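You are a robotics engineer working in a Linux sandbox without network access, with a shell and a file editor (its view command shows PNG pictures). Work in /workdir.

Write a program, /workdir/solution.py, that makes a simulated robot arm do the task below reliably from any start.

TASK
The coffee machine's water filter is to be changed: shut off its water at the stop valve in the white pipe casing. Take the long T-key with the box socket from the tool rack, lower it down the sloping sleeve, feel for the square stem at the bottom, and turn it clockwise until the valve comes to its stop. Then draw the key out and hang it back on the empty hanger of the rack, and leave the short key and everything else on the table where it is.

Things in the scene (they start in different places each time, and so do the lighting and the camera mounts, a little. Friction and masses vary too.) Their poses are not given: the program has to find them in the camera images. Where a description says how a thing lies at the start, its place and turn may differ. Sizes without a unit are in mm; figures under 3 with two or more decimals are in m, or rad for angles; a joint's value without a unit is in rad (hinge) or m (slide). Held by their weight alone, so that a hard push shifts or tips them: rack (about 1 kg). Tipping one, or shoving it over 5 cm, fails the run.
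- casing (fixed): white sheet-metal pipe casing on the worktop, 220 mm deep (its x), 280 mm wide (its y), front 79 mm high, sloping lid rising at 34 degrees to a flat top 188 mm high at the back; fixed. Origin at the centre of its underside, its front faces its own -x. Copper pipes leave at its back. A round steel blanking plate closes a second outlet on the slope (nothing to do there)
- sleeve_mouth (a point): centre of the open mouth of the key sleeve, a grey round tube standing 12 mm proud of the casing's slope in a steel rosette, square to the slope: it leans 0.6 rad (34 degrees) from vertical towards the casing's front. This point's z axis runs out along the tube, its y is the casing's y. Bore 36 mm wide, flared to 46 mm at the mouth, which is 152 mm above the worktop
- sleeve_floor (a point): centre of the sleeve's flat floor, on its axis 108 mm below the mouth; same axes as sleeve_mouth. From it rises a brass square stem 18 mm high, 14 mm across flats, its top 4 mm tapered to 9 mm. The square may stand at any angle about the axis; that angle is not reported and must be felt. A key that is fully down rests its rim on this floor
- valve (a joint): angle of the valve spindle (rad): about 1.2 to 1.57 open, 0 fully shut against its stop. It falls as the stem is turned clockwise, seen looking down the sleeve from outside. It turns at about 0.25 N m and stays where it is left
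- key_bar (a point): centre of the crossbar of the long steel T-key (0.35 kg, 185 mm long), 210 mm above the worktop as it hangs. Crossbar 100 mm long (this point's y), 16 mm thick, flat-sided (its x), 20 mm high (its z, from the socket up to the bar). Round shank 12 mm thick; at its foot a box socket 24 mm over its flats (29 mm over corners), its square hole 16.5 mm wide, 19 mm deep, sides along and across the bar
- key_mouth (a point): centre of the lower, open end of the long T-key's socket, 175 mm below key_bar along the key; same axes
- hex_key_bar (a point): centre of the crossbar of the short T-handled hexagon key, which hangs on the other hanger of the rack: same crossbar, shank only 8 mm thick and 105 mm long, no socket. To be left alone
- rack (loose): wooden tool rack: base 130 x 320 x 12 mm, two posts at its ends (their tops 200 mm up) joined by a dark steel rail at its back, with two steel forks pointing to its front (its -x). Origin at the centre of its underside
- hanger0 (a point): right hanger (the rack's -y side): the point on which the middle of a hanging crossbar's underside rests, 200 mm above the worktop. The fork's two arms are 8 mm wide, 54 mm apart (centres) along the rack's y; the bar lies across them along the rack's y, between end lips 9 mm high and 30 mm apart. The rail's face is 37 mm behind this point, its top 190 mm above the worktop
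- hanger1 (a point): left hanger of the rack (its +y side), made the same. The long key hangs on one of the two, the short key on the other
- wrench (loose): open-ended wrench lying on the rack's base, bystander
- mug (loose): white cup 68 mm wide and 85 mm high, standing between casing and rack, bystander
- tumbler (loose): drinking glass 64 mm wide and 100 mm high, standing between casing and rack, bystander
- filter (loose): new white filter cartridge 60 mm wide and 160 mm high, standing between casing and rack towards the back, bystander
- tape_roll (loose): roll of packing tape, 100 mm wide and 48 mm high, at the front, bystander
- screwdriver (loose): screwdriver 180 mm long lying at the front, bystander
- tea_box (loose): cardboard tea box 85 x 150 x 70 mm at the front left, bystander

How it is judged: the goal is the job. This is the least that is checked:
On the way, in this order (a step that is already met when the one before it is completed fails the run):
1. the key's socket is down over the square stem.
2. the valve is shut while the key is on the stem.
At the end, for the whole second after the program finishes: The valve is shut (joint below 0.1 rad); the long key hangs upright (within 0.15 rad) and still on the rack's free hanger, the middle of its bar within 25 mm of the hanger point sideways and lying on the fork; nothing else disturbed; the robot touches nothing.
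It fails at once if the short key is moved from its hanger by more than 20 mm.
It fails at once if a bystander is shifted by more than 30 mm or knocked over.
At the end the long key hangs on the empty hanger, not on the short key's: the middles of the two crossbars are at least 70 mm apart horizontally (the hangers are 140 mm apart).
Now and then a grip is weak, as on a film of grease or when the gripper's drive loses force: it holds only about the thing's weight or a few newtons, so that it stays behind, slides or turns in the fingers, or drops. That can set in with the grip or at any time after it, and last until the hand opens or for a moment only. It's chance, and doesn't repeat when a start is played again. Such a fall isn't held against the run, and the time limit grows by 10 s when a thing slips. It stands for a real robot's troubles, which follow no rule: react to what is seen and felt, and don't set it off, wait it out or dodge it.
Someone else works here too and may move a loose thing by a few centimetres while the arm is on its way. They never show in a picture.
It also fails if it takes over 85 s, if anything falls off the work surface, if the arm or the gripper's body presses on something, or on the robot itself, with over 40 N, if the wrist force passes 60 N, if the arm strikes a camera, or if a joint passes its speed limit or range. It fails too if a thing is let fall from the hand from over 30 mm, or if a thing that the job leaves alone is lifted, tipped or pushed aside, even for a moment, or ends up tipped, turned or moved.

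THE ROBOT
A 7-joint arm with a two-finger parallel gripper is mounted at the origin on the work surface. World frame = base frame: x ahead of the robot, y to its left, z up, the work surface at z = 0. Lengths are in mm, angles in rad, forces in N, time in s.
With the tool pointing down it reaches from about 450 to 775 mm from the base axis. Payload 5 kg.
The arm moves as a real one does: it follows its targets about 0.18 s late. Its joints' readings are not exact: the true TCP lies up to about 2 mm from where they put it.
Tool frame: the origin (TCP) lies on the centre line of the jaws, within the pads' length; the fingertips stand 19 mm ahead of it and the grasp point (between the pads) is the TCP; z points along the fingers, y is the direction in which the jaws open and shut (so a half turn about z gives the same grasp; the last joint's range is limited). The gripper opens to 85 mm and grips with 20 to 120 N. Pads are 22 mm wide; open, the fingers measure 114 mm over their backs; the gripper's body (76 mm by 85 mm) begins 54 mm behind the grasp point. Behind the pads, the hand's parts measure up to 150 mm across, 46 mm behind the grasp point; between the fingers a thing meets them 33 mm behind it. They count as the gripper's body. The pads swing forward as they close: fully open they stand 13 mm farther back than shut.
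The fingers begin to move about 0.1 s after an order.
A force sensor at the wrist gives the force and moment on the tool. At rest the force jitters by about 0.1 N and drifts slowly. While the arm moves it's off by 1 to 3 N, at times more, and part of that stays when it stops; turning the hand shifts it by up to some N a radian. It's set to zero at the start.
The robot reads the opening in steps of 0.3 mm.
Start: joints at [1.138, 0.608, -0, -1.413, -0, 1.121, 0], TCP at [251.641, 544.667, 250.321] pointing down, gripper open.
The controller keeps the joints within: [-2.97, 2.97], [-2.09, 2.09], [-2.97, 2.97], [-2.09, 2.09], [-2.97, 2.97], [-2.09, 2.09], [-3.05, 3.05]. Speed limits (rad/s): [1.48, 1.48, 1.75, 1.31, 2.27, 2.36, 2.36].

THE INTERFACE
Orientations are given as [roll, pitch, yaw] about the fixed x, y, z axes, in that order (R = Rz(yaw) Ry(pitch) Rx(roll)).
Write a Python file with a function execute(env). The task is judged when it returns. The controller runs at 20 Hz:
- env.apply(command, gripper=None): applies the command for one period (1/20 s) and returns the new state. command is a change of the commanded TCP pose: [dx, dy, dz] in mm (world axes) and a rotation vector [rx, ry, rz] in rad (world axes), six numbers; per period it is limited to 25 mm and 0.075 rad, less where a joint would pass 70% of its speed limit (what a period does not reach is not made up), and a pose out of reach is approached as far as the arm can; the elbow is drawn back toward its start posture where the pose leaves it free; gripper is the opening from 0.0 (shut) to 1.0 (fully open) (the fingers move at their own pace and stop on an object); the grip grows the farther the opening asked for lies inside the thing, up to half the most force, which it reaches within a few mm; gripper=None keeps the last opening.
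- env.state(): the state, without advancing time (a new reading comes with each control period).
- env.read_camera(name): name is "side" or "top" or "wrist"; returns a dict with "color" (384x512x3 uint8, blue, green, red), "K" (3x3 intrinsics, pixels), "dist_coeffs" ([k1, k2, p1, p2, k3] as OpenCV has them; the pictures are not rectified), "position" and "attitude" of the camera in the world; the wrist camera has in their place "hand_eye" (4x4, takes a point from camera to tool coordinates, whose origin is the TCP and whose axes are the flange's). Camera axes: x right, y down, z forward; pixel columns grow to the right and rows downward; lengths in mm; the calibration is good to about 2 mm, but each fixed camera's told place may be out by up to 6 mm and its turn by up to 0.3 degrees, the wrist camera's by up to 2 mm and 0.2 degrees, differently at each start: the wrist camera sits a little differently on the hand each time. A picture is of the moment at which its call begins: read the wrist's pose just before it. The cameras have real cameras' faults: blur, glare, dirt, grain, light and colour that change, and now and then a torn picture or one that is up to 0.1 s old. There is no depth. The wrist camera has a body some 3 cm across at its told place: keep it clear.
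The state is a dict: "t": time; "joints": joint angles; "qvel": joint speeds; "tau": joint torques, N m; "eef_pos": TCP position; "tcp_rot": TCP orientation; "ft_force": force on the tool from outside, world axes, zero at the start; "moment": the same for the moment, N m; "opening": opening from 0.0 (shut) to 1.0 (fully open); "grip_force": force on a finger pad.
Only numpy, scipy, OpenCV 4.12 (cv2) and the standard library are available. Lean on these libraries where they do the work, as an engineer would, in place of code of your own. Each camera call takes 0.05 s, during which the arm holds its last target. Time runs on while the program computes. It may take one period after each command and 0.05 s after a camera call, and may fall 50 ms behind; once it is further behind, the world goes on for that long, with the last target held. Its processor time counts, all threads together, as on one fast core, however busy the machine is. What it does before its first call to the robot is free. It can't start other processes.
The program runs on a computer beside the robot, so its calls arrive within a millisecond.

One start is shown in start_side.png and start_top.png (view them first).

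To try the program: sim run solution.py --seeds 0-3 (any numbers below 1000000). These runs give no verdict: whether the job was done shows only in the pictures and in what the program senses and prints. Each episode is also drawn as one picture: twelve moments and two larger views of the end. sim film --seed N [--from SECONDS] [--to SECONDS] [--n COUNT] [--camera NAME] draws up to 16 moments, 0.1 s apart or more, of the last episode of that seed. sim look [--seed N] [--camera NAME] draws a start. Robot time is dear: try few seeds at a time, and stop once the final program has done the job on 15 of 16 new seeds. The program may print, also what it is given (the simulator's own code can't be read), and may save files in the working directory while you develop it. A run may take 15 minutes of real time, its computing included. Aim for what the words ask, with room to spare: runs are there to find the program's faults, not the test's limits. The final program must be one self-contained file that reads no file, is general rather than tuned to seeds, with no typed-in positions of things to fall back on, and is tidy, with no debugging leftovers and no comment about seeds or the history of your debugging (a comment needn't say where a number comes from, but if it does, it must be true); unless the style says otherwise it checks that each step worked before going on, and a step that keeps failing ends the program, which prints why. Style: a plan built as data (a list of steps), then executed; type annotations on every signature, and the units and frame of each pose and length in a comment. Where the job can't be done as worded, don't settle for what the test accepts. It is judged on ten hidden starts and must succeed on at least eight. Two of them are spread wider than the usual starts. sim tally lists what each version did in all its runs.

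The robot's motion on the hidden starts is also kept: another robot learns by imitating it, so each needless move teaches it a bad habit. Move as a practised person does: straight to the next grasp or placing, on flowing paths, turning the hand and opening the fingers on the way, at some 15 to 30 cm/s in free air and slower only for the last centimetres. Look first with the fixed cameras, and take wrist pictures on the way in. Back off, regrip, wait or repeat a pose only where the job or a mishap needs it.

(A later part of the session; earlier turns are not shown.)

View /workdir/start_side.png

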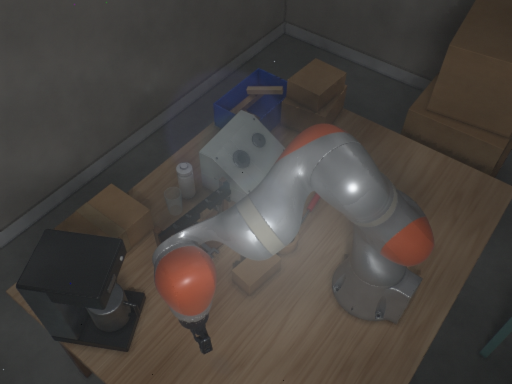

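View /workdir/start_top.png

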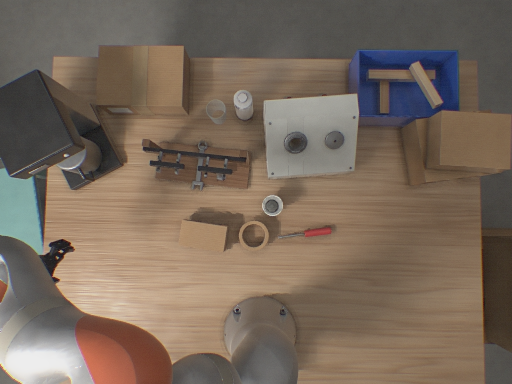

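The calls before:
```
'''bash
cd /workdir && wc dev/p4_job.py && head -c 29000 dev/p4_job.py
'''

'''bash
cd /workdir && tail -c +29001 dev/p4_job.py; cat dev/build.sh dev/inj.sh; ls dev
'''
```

```text
  700  4502 33460 dev/p4_job.py
# ---------------------------------------------------------------- what is known about the scene

CASING = casing_shape()
RACKS = {keyed: rack_shape(keyed) for keyed in ((-1, 1), (-1,), (1,))}
KEY, KEY_TOP = key_shape(KEY_LENGTH), key_shape(60)
BAR_END = Shape(edge_rows(np.multiply(BAR_HALF, (-1, 1, -1)), np.multiply(BAR_HALF, (1, 1, -1)),
                          (0, 1, 0), -UP, 0.8), ())
THICK_SHANK, THIN_SHANK = rod_edges(6, -145, -25, 4), rod_edges(4, -100, -25, 3)
SOCKET = box_edges(SOCKET_BOX, 3)
RACK_BULK = Box((-25, -156, 0), (72, 156, 220))  # mm, rack
# The hand's working zone is fenced off from the tall furniture at the bench's ends: box, its frame (mm, world).
FENCES = ((Box((0, 0, 0), (400, 400, 340)), pose((560, 478, 0), (0, 0, 0.48))),
          (Box((0, -400, 0), (400, 0, 250)), pose((525, -478, 0))))


class Track:
    """A pose (mm) that follows the median of its last three sightings."""

    def __init__(self, frame: Array) -> None:
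        self.frame = frame
        self.sightings: deque[Array] = deque([frame], maxlen=3)
        self.seen = -np.inf  # s: the last time a sighting agreed with the pose
        self.misses = 0  # pictures in a row that did not show the thing

    def add(self, frame: Array, time: float) -> None:
        """Take in a sighting (mm, same parent frame) made at `time` (s)."""
        self.sightings.append(frame)
        self.frame = middle_pose(self.sightings)
        if norm(place(frame, KEY_TIP) - place(self.sightings[-2], KEY_TIP)) < 9:
            self.seen = time


class Job:
    """The arm, and all that has been found out so far."""

    def __init__(self, env: Any) -> None:
        self.arm = Arm(env)
        self.rack = Track(np.eye(4))  # mm, world
        self.casing = Track(np.eye(4))  # mm, world
        self.held = Track(inv(GRASP))  # the key in the hand, mm, tool
        self.evidence = 0.0  # for the long key's being on the left hanger; negative for the right
        self.identified = False  # the long key has been picked up, so its hanger is known for sure
        self.loads: deque[Array] = deque(maxlen=8)  # recent readings in free air: N, N m; world
        self.guide: Guide | None = None
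        self.turned = 0.0  # rad the valve has been driven
        self.drags = deque([0.3] * 5, maxlen=21)  # N m, recent torques while driving it
        self.stops = 0  # times the valve has been felt to stop
        self.shut = False

    @property
    def side(self) -> int:
        """The long key's hanger: +1 left, -1 right."""
        return 1 if self.evidence > 0 else -1

    @property
    def sleeve(self) -> Array:
        """The sleeve frame (mm, world)."""
        return self.casing.frame @ SLEEVE

    @property
    def hanger(self) -> Array:
        """Pose (mm, world) of the long key when it hangs true on its hanger."""
        return self.rack.frame @ pose((0, HANGER_Y * self.side, BAR_HEIGHT))

    @property
    def key(self) -> Array:
        """Pose (mm, world) of the held key."""
        return self.arm.tool @ self.held.frame

    @property
    def slip(self) -> tuple[float, float]:
        """How far the key has slid (mm) and turned (rad) in the fingers."""
        moved = GRASP @ self.held.frame
        return float(norm(moved[:3, 3])), float(norm(turn_between(np.eye(4), moved)))

    def holding(self, key: Array) -> Array:
        """TCP pose (mm, world) that brings the held key to `key` (mm, world)."""
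        return key @ inv(self.held.frame)


def clearance(tool: Array, box: Box, frame: Array) -> float:
    """Gap (mm) between the hand at a TCP pose (mm, world) and a box given in `frame` (mm, world)."""
    centres = place(inv(frame) @ tool, HAND_BALLS[:, :3])
    return float((norm(centres - np.clip(centres, box.low, box.high), axis=1) - HAND_BALLS[:, 3]).min())


def room(tool: Array) -> float:
    """Margin (mm) of a TCP pose (mm, world) to the arm's limits and to the fences."""
    return min(reach_margin(tool), *(clearance(tool, *fence) for fence in FENCES))


def choose_lean(job: Job, grasp: Array) -> Array:
    """No turn or half a turn about the hanging key: whichever leaves the hand room with the least turning.

    `grasp`: TCP pose (mm) in the key frame.
    """
    def cost(lean: Array) -> float:
        tool = job.hanger @ lean @ grasp
        margin = min(room(tool), room(pose((0, 0, 120)) @ tool) + 15)
        return abs(job.arm.to_path(tool)[5] - job.arm.point[5]) + 100 * max(0.0, 15 - margin)
    return min((yawed(0), yawed(np.pi)), key=cost)


def crossing(job: Job) -> tuple[float, float]:
    """How far (mm) above its hanger and how far out of the sleeve the key is taken to cross between them."""
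    over_rack = place(inv(job.rack.frame) @ job.sleeve, (0, 0, 60))[0] > -45
    return (220.0, 90.0) if over_rack else (185.0, 60.0)


# ---------------------------------------------------------------- seeing

def find_on_table(view: View, shape: Shape) -> Match:
    """A thing's best match in the top camera's picture, anywhere within the arm's reach."""
    guesses = search_table(view, shape, pose((560, 0, 0)), (220, 480), np.arange(-0.96, 0.97, 0.06), 5, 3)
    return best_fit(view, shape, guesses, (15, 15, 1, 0, 0, 0.1), (4, 3, 2, 2))


@cache
def rack_around(side: int) -> tuple[Box, ...]:
    """The rack's parts and the other key's crossbar, around the key on the given hanger (mm, key frame)."""
    offset = np.array([0, HANGER_Y * side, BAR_HEIGHT])
    return tuple(Box(tuple(box.low - offset), tuple(box.high - offset)) for box in RACKS[(-side,)].solids)


def long_key_signs(view: View, rack: Array, side: int) -> float:
    """How much the key on one hanger of the rack at `rack` (mm, world) looks like the long one; negative: short."""
    hanger, hiding = rack @ pose((0, HANGER_Y * side, BAR_HEIGHT)), (*rack_around(side), bar_box((0, 0, 0)))
    thick, thin, socket = (fit_outline(view, Shape(edges, hiding), hanger, (2, 1, 1, 0, 0, 0), (4, 3, 2))
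                           for edges in (THICK_SHANK, THIN_SHANK, SOCKET))
    note("sock", side, thick, thin, socket)  #DEV
    signs = 0.5 * (socket.support - 0.3) if socket.samples >= 20 else 0.0
    if view.tool is not None and min(thick.samples, thin.samples) >= 20:
        signs += thick.support - thin.support + 0.08
    return signs


def track_rack(job: Job, view: View, keyed: tuple[int, ...]) -> Match | None:
    """Find the rack, which may have been moved, in a wrist picture; `keyed` lists the hangers in use."""
    shape, known = RACKS[keyed], job.rack.frame
    level = pose((*known[:2, 3], 0), (0, 0, yaw_of(known)))
    guesses = [known, *search_table(view, shape, level, (65, 65), np.arange(-0.24, 0.25, 0.04), 2.5, 2)]
    match = best_fit(view, shape, guesses, (8, 8, 1.5, 0, 0, 0.03))
    note("rack", match)  #DEV
    if match.support < 0.46 or match.samples < 75:
        return None
    match.frame[2, 3] = np.clip(match.frame[2, 3], -2, 2)
    job.rack.add(match.frame, job.arm.time)
    return match


def find_hung_key(view: View, rack: Array, side: int) -> Match:
    """The long key's best match on a hanger of the rack at `rack` (mm, world); its pose (mm) is relative to
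    that of a key hanging true."""
    hanger, shape = rack @ pose((0, HANGER_Y * side, BAR_HEIGHT)), Shape(KEY.edges, KEY.solids + rack_around(side))
    match = best_fit(view, shape, (hanger @ pose((0, shift, 0)) for shift in (0, -11, 11)), (4, 4, 1, 0, 0.01, 0.04))
    return Match(inv(hanger) @ match.frame, match.support, match.samples)


def track_casing(job: Job, view: View) -> None:
    """Refine the casing's pose from a wrist picture."""
    guess = job.casing.frame.copy()
    guess[2, 3] = 0
    match = fit_outline(view, CASING, guess, (8, 8, 1.5, 0, 0, 0.006), (16, 8, 5, 3, 2))
    note("casing", match)  #DEV
    if match.support > 0.55 and match.samples > 34:
        to_worktop = -job.sleeve[:3, 2] / job.sleeve[2, 2] * match.frame[2, 3]
        job.casing.add(pose(to_worktop) @ match.frame, job.arm.time)


def track_held(job: Job, view: View, shape: Shape = KEY) -> None:
    """Follow the key's pose in the hand in a wrist picture, and mask the key in that picture."""
    held, slack = job.held, (1, 2, 3, 0.03 * (shape is KEY), 0, 0)
    key = view.tool @ held.frame
    match = fit_outline(view, shape, key, slack, (8, 5, 3, 2))
    if match.support < 0.65 and fit_outline(view, BAR_END, key, (0, 0, 1, 0, 0, 0), (4, 2)).support < 0.4:
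        turns = np.arange(-0.56, 0.36, 0.07) if held.misses and shape is KEY else [0.0]
        slid = best_fit(view, shape, (key @ pose((0, 0, -drop), (turn, 0, 0))
                                      for drop, turn in product((-4, 4, 10, 16, 22), turns)), slack, (8, 4, 2))
        if slid.support > match.support + 0.05 and slid.samples > 0.5 * match.samples:
            match = slid
    note("held", match, inv(view.tool) @ match.frame)  #DEV
    held.misses = held.misses + 1 if match.support < 0.56 else 0
    if not held.misses:
        in_hand = inv(view.tool) @ match.frame
        job.arm.camera_error += 0.5 * in_hand[1, 3]
        in_hand[1, 3] = 0
        held.add(in_hand, job.arm.time)
    view.hide_key(view.tool @ held.frame)


# ---------------------------------------------------------------- feeling

def read_load(job: Job) -> Array:
    """Force (N) and moment (N m) at the wrist, world axes, less the weight of hand and held key."""
    tool, state = job.arm.tool, job.arm.state
    lever = (place(job.key, KEY_BALANCE) - place(tool, SENSOR)) / 1000
    weight_moment = np.cross(HAND_MOMENT * tool[:3, 2] + KEY_WEIGHT * lever, -UP)
    return np.r_[state["ft_force"] + KEY_WEIGHT * UP, state["moment"] - weight_moment]


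def check_grip(job: Job) -> None:
    """Raise if the crossbar is no longer between the pads."""
    if job.arm.opening < 12:
        raise Mishap("the key slipped out of the fingers", "look for the key")


def check_way(job: Job) -> None:
    """Recoil and raise if hand or key has run into something."""
    arm = job.arm
    if norm(arm.state["ft_force"]) > 18:
        arm.velocity = -arm.velocity
        arm.advance(arm.velocity * PERIOD)
        arm.hold(4)
        raise Mishap("something is in the way")


def key_in_sleeve(sleeve: Array, depth: float, swing: float, tilt: ArrayLike = (0, 0)) -> Array:
    """Pose (mm, world) of a key with its socket on the axis of `sleeve` (mm, world); the rest as in Guide."""
    return sleeve @ pose((0, 0, -depth), (*tilt, 0)) @ pose((0, 0, KEY_LENGTH), (0, 0, swing - np.pi / 2))


def swing_of(key: Array) -> float:
    """The swing (rad, as in Guide) of a key pose given in the sleeve frame (mm)."""
    return float(np.arctan2(key[1, 1], key[0, 1]))


def swing_range(job: Job, shallowest: float = STEM_DEPTH - 10) -> tuple[float, float]:
    """Lowest and highest swing (rad, as in Guide) that leave the hand room from a depth (mm) down to the floor."""
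    def fits(swing: float) -> bool:
        high, low = (job.holding(key_in_sleeve(job.sleeve, depth, swing)) for depth in (shallowest, FLOOR_DEPTH + 3))
        return min(room(high), room(low), clearance(low, RACK_BULK, job.rack.frame) - 5) >= 0

    low, high = ([0.0, *takewhile(fits, np.linspace(0, end, 26)[1:])][-1] for end in (-1.8, 1.6))
    return low, high


class Guide:
    """Moves the held key along and about the sleeve's axis, giving way sideways to what its socket touches."""

    def __init__(self, job: Job) -> None:
        self.job = job
        self.sleeve = job.sleeve  # mm, world
        self.zero = np.median(job.loads, axis=0)  # N, N m; world
        self.low, self.high = swing_range(job)  # rad of swing that are open to the hand on the stem
        key = inv(self.sleeve) @ job.arm.target @ job.held.frame
        tip = place(key, KEY_TIP)
        self.feed = -float(job.arm.velocity[:3] @ self.sleeve[:3, 2])  # mm/s, inwards
        self.spin = 0.0  # rad/s, clockwise
        self.depth = -tip[2] - SERVO_LAG * self.feed  # mm, the socket's mouth below the sleeve's
        self.swing = swing_of(key)  # rad, anticlockwise from the hand's being straight up the slope
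        self.shift = tip[:2]  # mm, sleeve
        self.tilt = np.cross(UP, key[:3, 2])[:2]  # rad about the sleeve's x and y; fades out
        self.push = 0.0  # N on the key, outwards along the axis
        self.torque = 0.0  # N m with which the key is held back from turning clockwise
        self.sideways = np.zeros(2)  # N on the socket, sleeve

    def step(self, feed: float, spin: float, ramp: float = 500.0) -> None:
        """One period at `feed` (mm/s inwards; taken up at `ramp` mm/s^2) and `spin` (rad/s clockwise)."""
        self.feed = float(np.clip(feed, min(self.feed, 0) - ramp * PERIOD - 4, max(self.feed, 0) + ramp * PERIOD))
        self.spin += float(np.clip(spin - self.spin, -0.4, 0.2))
        self.depth += self.feed * PERIOD
        self.swing -= self.spin * PERIOD
        self.tilt = unit(self.tilt) * max(norm(self.tilt) - 0.25 * PERIOD, 0)
        give = unit(self.sideways) * np.clip(norm(self.sideways) - 0.8, 0, 5)
        self.shift = np.clip(self.shift + 2.5 * give * PERIOD, -15, 15)
        axis = self.sleeve @ pose((*self.shift, 0))
        self.job.arm.send(self.job.holding(
            key_in_sleeve(axis, self.depth + SERVO_LAG * self.feed, self.swing, self.tilt)))
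        check_grip(self.job)
        self.feel()

    def feel(self) -> None:
        """Split the wrist's reading into a force on the socket and a torque about the key."""
        axes = self.sleeve[:3, :3]
        lever = (place(self.job.key, (0, 0, 8 - KEY_LENGTH)) - place(self.job.arm.tool, SENSOR)) / 1000
        effect = np.block([[axes, np.zeros((3, 1))], [np.cross(lever, axes.T).T, axes[:, 2:]]])
        trust = np.repeat([1.0, 40.0], 3)
        found = np.linalg.lstsq(effect * trust[:, None], (read_load(self.job) - self.zero) * trust, rcond=None)[0]
        self.sideways, self.push, self.torque = found[:2], float(found[2]), float(found[3])
        note("g", self.depth, self.swing, *self.shift, *found, self.feed, self.spin)  #DEV

    def press(self, spin: float) -> None:
        """One period of leaning lightly on the key while turning it at `spin` (rad/s clockwise)."""
        if self.push > TOUCH:
            self.step(0.14 * (PRESS - self.push), spin)
        else:
            self.step(FEEL_SPEED, spin, ramp=20)

    def check_hold(self, deepest: float) -> None:
        """Raise if the jaws are being prised open, or the hand has sunk deeper (mm) than the key can go."""
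        if self.depth > deepest or self.job.arm.opening > 19:
            raise Mishap("the key gives way in the fingers", "take the key from the sleeve")

    def unload(self) -> None:
        """Stop turning and ease back inside the square's play, until the key is no longer twisted."""
        self.spin = 0.0
        self.swing += 0.04
        for _ in range(4):
            self.step(-1.5, -1.0)
        for _ in range(4):
            if self.torque > DRAG:
                self.step(-1.5, 0)

    def draw_speed(self) -> float:
        """Feed (mm/s, negative) for drawing the key up: slow on the stem, and slower while it sticks."""
        return -(45 if self.depth > STEM_DEPTH - 8 else 140) * float(np.clip((22 + self.push) / 16, 0, 1))


# ---------------------------------------------------------------- the steps of the job

def survey(job: Job) -> None:
    """Find rack and casing from above, and make a first guess at which key is the long one."""
    view = job.arm.look("top")
    rack, casing = find_on_table(view, RACKS[(-1, 1)]), find_on_table(view, CASING)
    note("top", rack, casing)  #DEV
    if rack.support < 0.52 or casing.support < 0.55:
        job.arm.hold(3)
        raise Mishap("the rack or the casing does not show in the top camera's picture")
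    job.rack, job.casing = Track(rack.frame), Track(casing.frame)
    job.evidence = sum(side * long_key_signs(view, rack.frame, side) for side in (-1, 1))


def reach_hanger(job: Job) -> None:
    """Bring the open fingers round the long key's crossbar, checking rack and key with the wrist camera."""
    arm, side, lean = job.arm, job.side, choose_lean(job, GRASP)
    hung = Track(np.eye(4))  # the key, mm, relative to its true place on the hanger
    arm.jaws, sure = JAWS_READY, False
    approach = [(pose((-25, 0, 112)) @ lean @ pose((0, 16, 0)), FREE_SPEED), (lean @ pose((0, 16, 50)), 170),
                (lean, 110)]

    def route() -> list[Via]:
        return [Via(job.hanger @ hung.frame @ offset @ GRASP, speed) for offset, speed in approach[:2 + sure]]

    def watch() -> bool:
        nonlocal sure
        check_way(job)
        gap = norm(arm.tool[:3, 3] - job.hanger[:3, 3])
        view = arm.glance() if (35 if sure else 0) < gap < 330 else None
        rack = view and track_rack(job, view, (-1, 1))
        if rack:
            if job.identified:
                key = find_hung_key(view, rack.frame, side)
                note("key", key, key.frame)  #DEV
                if key.support > 0.42 and key.samples > 40:
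                    hung.add(key.frame, arm.time)
            else:
                job.evidence += sum(hanger * long_key_signs(view, rack.frame, hanger) for hanger in (-1, 1))
                note("ev", job.evidence)  #DEV
            known = hung.seen == arm.time if job.identified else side * job.evidence > 0.5
            sure = sure or bool(known and job.rack.seen == arm.time and gap < 150)
        if job.side != side:
            raise Mishap("the long key is on the other hanger", "reach for the key")
        return sure

    arm.travel(route, watch)


def close_on_bar(job: Job) -> None:
    """Close the fingers and check that they hold the crossbar."""
    arm = job.arm
    arm.hold(2)
    arm.jaws = 0.0
    arm.hold(3 + round(arm.opening / 12))
    arm.carry(GRASP)
    job.held = Track(inv(GRASP))
    if not 13 < arm.opening < 18:
        raise Mishap(f"the fingers closed to {arm.opening:.0f} mm, which is not the crossbar")


def grip_key(job: Job) -> str | None:
    """Grip the hanging key. With the valve already shut, that is only to hang it better."""
    close_on_bar(job)
    job.identified = True
    return "set the key right" if job.shut else None


def watch_key(job: Job, look: bool) -> View | None:
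    """The checks of each period in which the key is carried; returns the wrist picture if one was taken."""
    check_grip(job)
    check_way(job)
    job.loads.append(read_load(job))
    view = job.arm.glance() if look else None
    if view:
        track_held(job, view)
    return view


def carry_to_sleeve(job: Job) -> None:
    """Lift the key off its hanger and bring its socket to the sleeve's mouth."""
    arm, (rise, out), swing = job.arm, crossing(job), swing_range(job, -40)[1] - 0.06
    start, ahead = arm.target, -job.hanger[:3, 0]
    lift = [Via(pose(forward * ahead + height * UP) @ start, speed)
            for forward, height, speed in ((0, 15, 90), (0, 100, 240), (45, rise, 260))]
    sure, arrived = False, np.inf

    def route() -> list[Via]:
        entry = ((-out, FREE_SPEED), (-35, 170), (-10, 70))
        return lift + [Via(job.holding(key_in_sleeve(job.sleeve, depth, swing)), speed)
                       for depth, speed in entry[:2 + sure]]

    def watch() -> bool:
        nonlocal sure, arrived
        view = watch_key(job, norm(arm.tool[:3, 3] - start[:3, 3]) > 20)
        if view:
            track_casing(job, view)
        if job.slip[1] > 0.15:
            raise Mishap("the key has turned in the fingers", "carry the key to the rack")
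        if norm(place(job.key, KEY_TIP) - job.sleeve[:3, 3]) < 150:
            arrived = min(arrived, arm.time)
            sure = sure or bool(arm.time - min(job.casing.seen, job.held.seen) < 0.7 or arm.time - arrived > 3)
        return sure

    arm.travel(route, watch, end_speed=30)
    job.guide = Guide(job)


def lower_key(job: Job) -> str | None:
    """Lower the key down the sleeve to just above the stem, winding the hand back for the turn on the way."""
    guide, deadline = job.guide, job.arm.time + 5
    swings = guide.swing, min(guide.high - 0.06, max(guide.swing, guide.low + 3.3))
    while guide.depth < STEM_DEPTH - 7:
        if job.arm.time > deadline:
            raise Mishap("the key does not go down the sleeve")
        if guide.push > TOUCH + 2:
            guide.press(0)
        else:
            braking = np.sqrt(FEEL_SPEED ** 2 + 500 * max(STEM_DEPTH - 8 - guide.depth, 0))
            spin = 6 * (guide.swing - np.interp(guide.depth, (0, STEM_DEPTH - 20), swings))
            guide.step(min(braking, 30 if guide.depth < 6 else 110), np.clip(spin, -0.9, 0.9))
    return "take the key from the sleeve" if job.slip[0] > 6 else None


def seat_socket(job: Job) -> None:
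    """Lean on the key and turn it slowly until the socket has dropped to the floor and drives the square."""
    guide, arm = job.guide, job.arm
    deadline, touched, wedged = arm.time + 12, np.inf, -np.inf
    while True:
        down = guide.depth > min(touched + 13, FLOOR_DEPTH - 6) or (guide.depth > FLOOR_DEPTH - 10
                                                                   and arm.time > deadline - 3)
        if guide.push > TOUCH:
            touched = min(touched, guide.depth)
            if down and guide.torque > DRAG:
                return
        guide.check_hold(FLOOR_DEPTH + 8)
        if guide.swing < guide.low or arm.time > deadline:
            raise Mishap("the socket did not take hold of the square")
        if guide.torque > DRAG and not down and arm.time > wedged + 1.2:
            wedged = arm.time
        if arm.time < wedged + 1.2 and not down:  # caught on the square's corners: ease back and let it sink
            guide.press(-0.5 * (arm.time < wedged + 0.4 and guide.swing < guide.high + 0.03))
        else:
            guide.press(0.7 * (guide.push > TOUCH))


def shut_valve(job: Job) -> str | None:
    """Turn clockwise until the valve's stop is felt, or the hand has to wind back for a second go."""
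    guide, floor = job.guide, job.guide.depth
    while guide.torque < np.median(job.drags) + STOP_RISE * (1 if job.turned > LEAST_TURN else 1.6):
        guide.check_hold(floor + 4 if floor > FLOOR_DEPTH - 4 else FLOOR_DEPTH + 8)
        if guide.swing < guide.low:
            return "wind back"
        guide.press(0.85 if job.turned < LEAST_TURN else 0.5)
        if guide.torque > DRAG:
            job.turned += guide.spin * PERIOD
            job.drags.append(min(guide.torque, 0.45))
    print("turned", round(job.turned, 2), round(guide.swing, 2), round(guide.low, 2), round(guide.depth, 1))  #DEV
    job.stops += 1
    if job.turned < LEAST_TURN and job.stops < 2:
        raise Mishap(f"the key stuck after only {job.turned:.1f} rad")
    job.shut = True
    guide.unload()
    return None


def draw_out(job: Job) -> str | None:
    """Pull the key off the stem and up the sleeve, turning the hand towards the rack's side on the way."""
    arm, guide = job.arm, job.guide
    hang = arm.to_path(job.holding(job.hanger @ choose_lean(job, GRASP)))
    last = np.clip(guide.swing + (hang[5] - arm.point[5]) / TURN_RADIUS, *swing_range(job, -40))
    deadline = arm.time + 6
    while guide.depth > -5:
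        if arm.time > deadline:
            raise Mishap("the key does not come out of the sleeve")
        clear = guide.depth < STEM_DEPTH - 8
        guide.step(guide.draw_speed(), np.clip(4 * (guide.swing - last), -0.9, 0.9) * clear, ramp=300)
        view = arm.glance() if clear else None
        if view:
            track_held(job, view, KEY_TOP)
            if job.slip[0] > 7:
                raise Mishap("the key slides in the fingers", "set the key down in the sleeve")
    return None


def carry_to_rack(job: Job) -> None:
    """Bring the key back and in between the arms of its fork, to just above its resting place."""
    arm, (rise, out), lean = job.arm, crossing(job), choose_lean(job, inv(job.held.frame))
    tip = place(inv(job.sleeve) @ arm.target @ job.held.frame, KEY_TIP)
    leave = [Via(pose(job.sleeve[:3, 2] * (out - tip[2])) @ arm.target, 220)] if norm(tip) < out else []
    approach = (((-50, 0, rise), FREE_SPEED), ((-42, 0, 125), 240), ((-22, 0, 70), 200), ((0, 0, 26), 130),
                ((0, 0, 4), 60))
    sure, arrived = False, np.inf

    def route() -> list[Via]:
        return leave + [Via(job.holding(job.hanger @ pose(offset) @ lean), speed)
                        for offset, speed in approach[:5 if sure else 2]]

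    def watch() -> bool:
        nonlocal sure, arrived
        offset = place(inv(job.hanger), job.key[:3, 3])
        view = watch_key(job, offset[2] > 25)
        if view:
            track_rack(job, view, (-job.side,))
        if norm(offset[:2]) < 130:
            arrived = min(arrived, arm.time)
            held = arm.time - job.held.seen < 1.5 or arm.time - arrived > 2.5
            sure = sure or bool(held and (arm.time - job.rack.seen < 0.7 or arm.time - arrived > 4))
        return sure

    arm.travel(route, watch, end_speed=FEEL_SPEED)


def hang_key(job: Job) -> None:
    """Lower the crossbar until the fork takes its weight."""
    arm, zero = job.arm, np.median(job.loads, axis=0)
    while (read_load(job) - zero)[2] < 2.5 and job.key[2, 3] > BAR_HEIGHT - 7:
        check_grip(job)
        arm.send(pose((0, 0, -FEEL_SPEED * PERIOD)) @ arm.target)
    print("rest", job.key[2, 3])  #DEV
    if (read_load(job) - zero)[2] < 1.2:
        raise Mishap("the fork does not take the key's weight")
    arm.send(pose((0, 0, FEEL_SPEED * (SERVO_LAG + 2 * PERIOD))) @ arm.target)
    arm.carry(GRASP)


def back_off(job: Job) -> None:
    """Open the fingers and lift them clear."""
    arm = job.arm
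    arm.jaws = JAWS_READY
    arm.hold(5)
    arm.carry(UPRIGHT)
    away = pose((0, 0, 45)) @ arm.target @ pose((0, 0, -30))
    arm.travel(lambda: [Via(away, 200)])
    arm.hold(3)


def let_go(job: Job) -> str | None:
    """Let go of the hung key and check that it lies on its fork."""
    back_off(job)
    for _ in range(3):
        view = job.arm.look("wrist")
        rack = track_rack(job, view, (-1, 1))
        key = find_hung_key(view, (rack or job.rack).frame, job.side)
        print("end", round(key.support, 2), key.samples, key.frame[:2, 3].round(1))  #DEV
        if key.support > 0.38 and abs(key.frame[0, 3]) < 10 and abs(key.frame[1, 3]) < 18:
            return None if job.shut else "reach for the key"
    raise Mishap("the key does not hang as it should")


# ---------------------------------------------------------------- the steps that mend a mishap

def wind_back(job: Job) -> None:
    """Lift the socket off the stem and turn the hand back by a quarter turn, to take the square afresh."""
    guide, deadline = job.guide, job.arm.time + 8
    goal = min(guide.swing + np.pi / 2 + 0.4, guide.high - 0.06)
    guide.unload()
    while guide.depth > STEM_DEPTH - 7 or guide.swing < goal - 0.02:
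        if job.arm.time > deadline:
            raise Mishap("the key does not come off the stem")
        spin = np.clip(5 * (guide.swing - goal), -1.2, 0) * (guide.depth < STEM_DEPTH - 5)
        guide.step(max(guide.draw_speed(), 6 * (STEM_DEPTH - 9 - guide.depth)), spin, ramp=300)


def leave_mouth(job: Job) -> None:
    """Draw back from a failed try at the sleeve's mouth, look again, and come in afresh."""
    arm = job.arm
    tip = place(inv(job.sleeve) @ job.key, KEY_TIP)
    back = pose(job.sleeve[:3, 2] * max(30 - tip[2], 10)) @ arm.target
    arm.travel(lambda: [Via(back, 100)])
    for _ in range(4):
        arm.hold(2)
        track_casing(job, watch_key(job, True) or arm.look("wrist"))
    swing = swing_range(job, -40)[1] - 0.06
    entry = [Via(job.holding(key_in_sleeve(job.sleeve, depth, swing)), 100) for depth in (-35, -10)]
    arm.travel(lambda: entry, end_speed=20)
    job.guide = Guide(job)


def set_down_in_sleeve(job: Job) -> None:
    """Lower a sliding key again, until it is all but resting on the stem."""
    job.arm.hold(2)
    guide = job.guide = Guide(job)
    while guide.depth < STEM_DEPTH - 12 and guide.push < TOUCH:
        guide.step(np.sqrt(FEEL_SPEED ** 2 + 300 * max(STEM_DEPTH - 22 - guide.depth, 0)), 0)


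def take_from_sleeve(job: Job) -> str:
    """Open the fingers, find the key where it leans in the sleeve, and grip it afresh."""
    arm, sleeve = job.arm, job.sleeve
    last = swing_of(inv(sleeve) @ job.key)
    arm.jaws = 75.0
    arm.hold(5)
    arm.carry(GRASP)
    hover = key_in_sleeve(sleeve, STEM_DEPTH - 25, last, (0, -0.06)) @ GRASP
    arm.travel(lambda: [Via(hover, 150)])
    arm.hold(4)
    view = arm.look("wrist")
    guesses = (key_in_sleeve(sleeve, depth, last + turn, (0, -RESTING_TILT))
               for depth, turn in product((STEM_DEPTH + 2, FLOOR_DEPTH), np.arange(-0.9, 0.91, 0.1)))
    match = best_fit(view, KEY_TOP, guesses, (4, 4, 2, 0.01, 0.01, 0.06), (12, 8, 4, 2, 2))
    found = inv(sleeve) @ match.frame
    note("rest", match); print("in sleeve", match.support, match.samples, found[
```

```text
:3, 3], swing_of(found), last)  #DEV
    if match.support < 0.45:
        raise Mishap("the key does not show in the sleeve")
    depth = float(np.clip(KEY_LENGTH - 1 - found[2, 3], STEM_DEPTH - 3, FLOOR_DEPTH + 3))
    # The closing jaws stand the key up across its bar, so the hand follows only its lean along the bar.
    along = unit(found[:2, 1])
    tilt = np.array([-along[1], along[0]]) * (found[:2, 3] @ along) / KEY_LENGTH
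    grasp = key_in_sleeve(sleeve, depth, swing_of(found), tilt) @ GRASP
    arm.travel(lambda: [Via(pose(sleeve[:3, 2] * 18) @ grasp, 150), Via(grasp, 70)])
    close_on_bar(job)
    guide = job.guide = Guide(job)
    while norm(guide.tilt) > 0:
        guide.step(-3, 0)
    return "draw the key out" if job.shut and depth < STEM_DEPTH + 9 else "seat the socket"


def look_for_key(job: Job) -> str:
    """Tell from where the key was lost whether it has stayed in the sleeve or on its hanger."""
    job.arm.hold(4)
    tip, bar = place(inv(job.sleeve) @ job.key, KEY_TIP), place(inv(job.hanger), job.key[:3, 3])
    if norm(tip[:2]) < 25 and tip[2] < 45:
        return "take the key from the sleeve"
    if norm(bar[:2]) < 25:
        return "back off"
    raise Mishap("the key has fallen clear of sleeve and hanger")


def set_key_right(job: Job) -> None:
    """Lift a key that hangs badly a little, and bring it over the middle of its fork."""
    arm, lean = job.arm, choose_lean(job, GRASP)
    vias = [Via(pose((0, 0, 20)) @ arm.target, 80),
            *(Via(job.holding(job.hanger @ pose((0, 0, height)) @ lean), 60) for height in (22, 4))]
    arm.travel(lambda: vias, lambda: watch_key(job, False) is None, end_speed=FEEL_SPEED)


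# ---------------------------------------------------------------- the plan

@dataclass(frozen=True)
class Step:
    """One step of the plan. Its action may return the name of a step to go on with in place of `then`."""
    name: str
    action: Callable[[Job], str | None]
    then: str | None  # the step that follows; None ends the job
    fallback: str | None  # the step that follows a mishap; None gives up


PLAN = [
    Step("survey the bench", survey, "reach for the key", "survey the bench"),
    Step("reach for the key", reach_hanger, "grip the key", "back off"),
    Step("grip the key", grip_key, "carry the key to the sleeve", "back off"),
    Step("carry the key to the sleeve", carry_to_sleeve, "lower the key", "try the mouth again"),
    Step("lower the key", lower_key, "seat the socket", "try the mouth again"),
    Step("seat the socket", seat_socket, "shut the valve", "wind back"),
    Step("shut the valve", shut_valve, "draw the key out", "wind back"),
    Step("draw the key out", draw_out, "carry the key to the rack", "draw the key out"),
    Step("carry the key to the rack", carry_to_rack, "hang the key", "carry the key to the rack"),
    Step("hang the key", hang_key, "let go", "carry the key to the rack"),
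    Step("let go", let_go, None, "reach for the key"),
    # Taken only when needed.
    Step("wind back", wind_back, "seat the socket", "take the key from the sleeve"),
    Step("try the mouth again", leave_mouth, "lower the key", "try the mouth again"),
    Step("set the key down in the sleeve", set_down_in_sleeve, "take the key from the sleeve", None),
    Step("take the key from the sleeve", take_from_sleeve, "seat the socket", "take the key from the sleeve"),
    Step("look for the key", look_for_key, None, None),
    Step("back off", back_off, "reach for the key", None),
    Step("set the key right", set_key_right, "hang the key", "back off"),
]
MOST_TRIES = 5


def execute(env: Any) -> None:
    """Work through the plan until the job is done, or a step has been tried too often."""
    cv2.setNumThreads(1)
    job, steps, tries = Job(env), {step.name: step for step in PLAN}, Counter()
    name: str | None = PLAN[0].name
    while name:
        step = steps[name]
        tries[name] += 1
        if tries[name] > MOST_TRIES:
            print(f"Giving up: '{name}' has been tried {MOST_TRIES} times.")
            break
        note("step", name)  #DEV
        try:
            name = step.action(job) or step.then
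            if name is None:
                print("The valve is shut and the key hangs on its hanger.")
        except Mishap as mishap:
            name = mishap.resume or step.fallback
            print(f"{job.arm.time:.1f} s, {step.name}: {mishap}. Next: {name or 'giving up'}.")
    job.arm.hold(2)
cd /workdir; cat dev/p0_head.py dev/p1_geom.py dev/p2_vis.py dev/p3_arm.py dev/p4_job.py > dev/all.py
cat dev/all.py dev/logw.py > dev/run.py; grep -v '#DEV' dev/all.py > solution.py
python3 -m py_compile dev/run.py solution.py
cd /workdir; python3 -c "
import sys
open('dev/inj_$1.py','w').write(open('dev/run.py').read()+open('dev/inj.py').read()%sys.argv[1])" "$2"; sim run dev/inj_$1.py --seeds $3 | grep -v -e printed -e ' run$'
__pycache__
a2.py
a3.py
a4.py
a5.py
a6.py
a7.py
all.py
bench.py
build.sh
cap0.py
ed.py
endv.py
ev.py
ex1.py
ex2.py
ex2_tail.py
fake.py
hb.py
hb2.py
inj.py
inj.sh
inj_a.py
inj_b.py
inj_c.py
kin.py
logw.py
mkbench.py
mom.py
p0_head.py
p1_geom.py
p2_new.py
p2_vis.py
p3_arm.py
p4_job.py
plot.py
rect.py
run.py
s1.py
s2.py
show.py
st.py
t1.py
t2.py
t3.py
tri.py
v.py
vA.py
vB.py
vC.py
```

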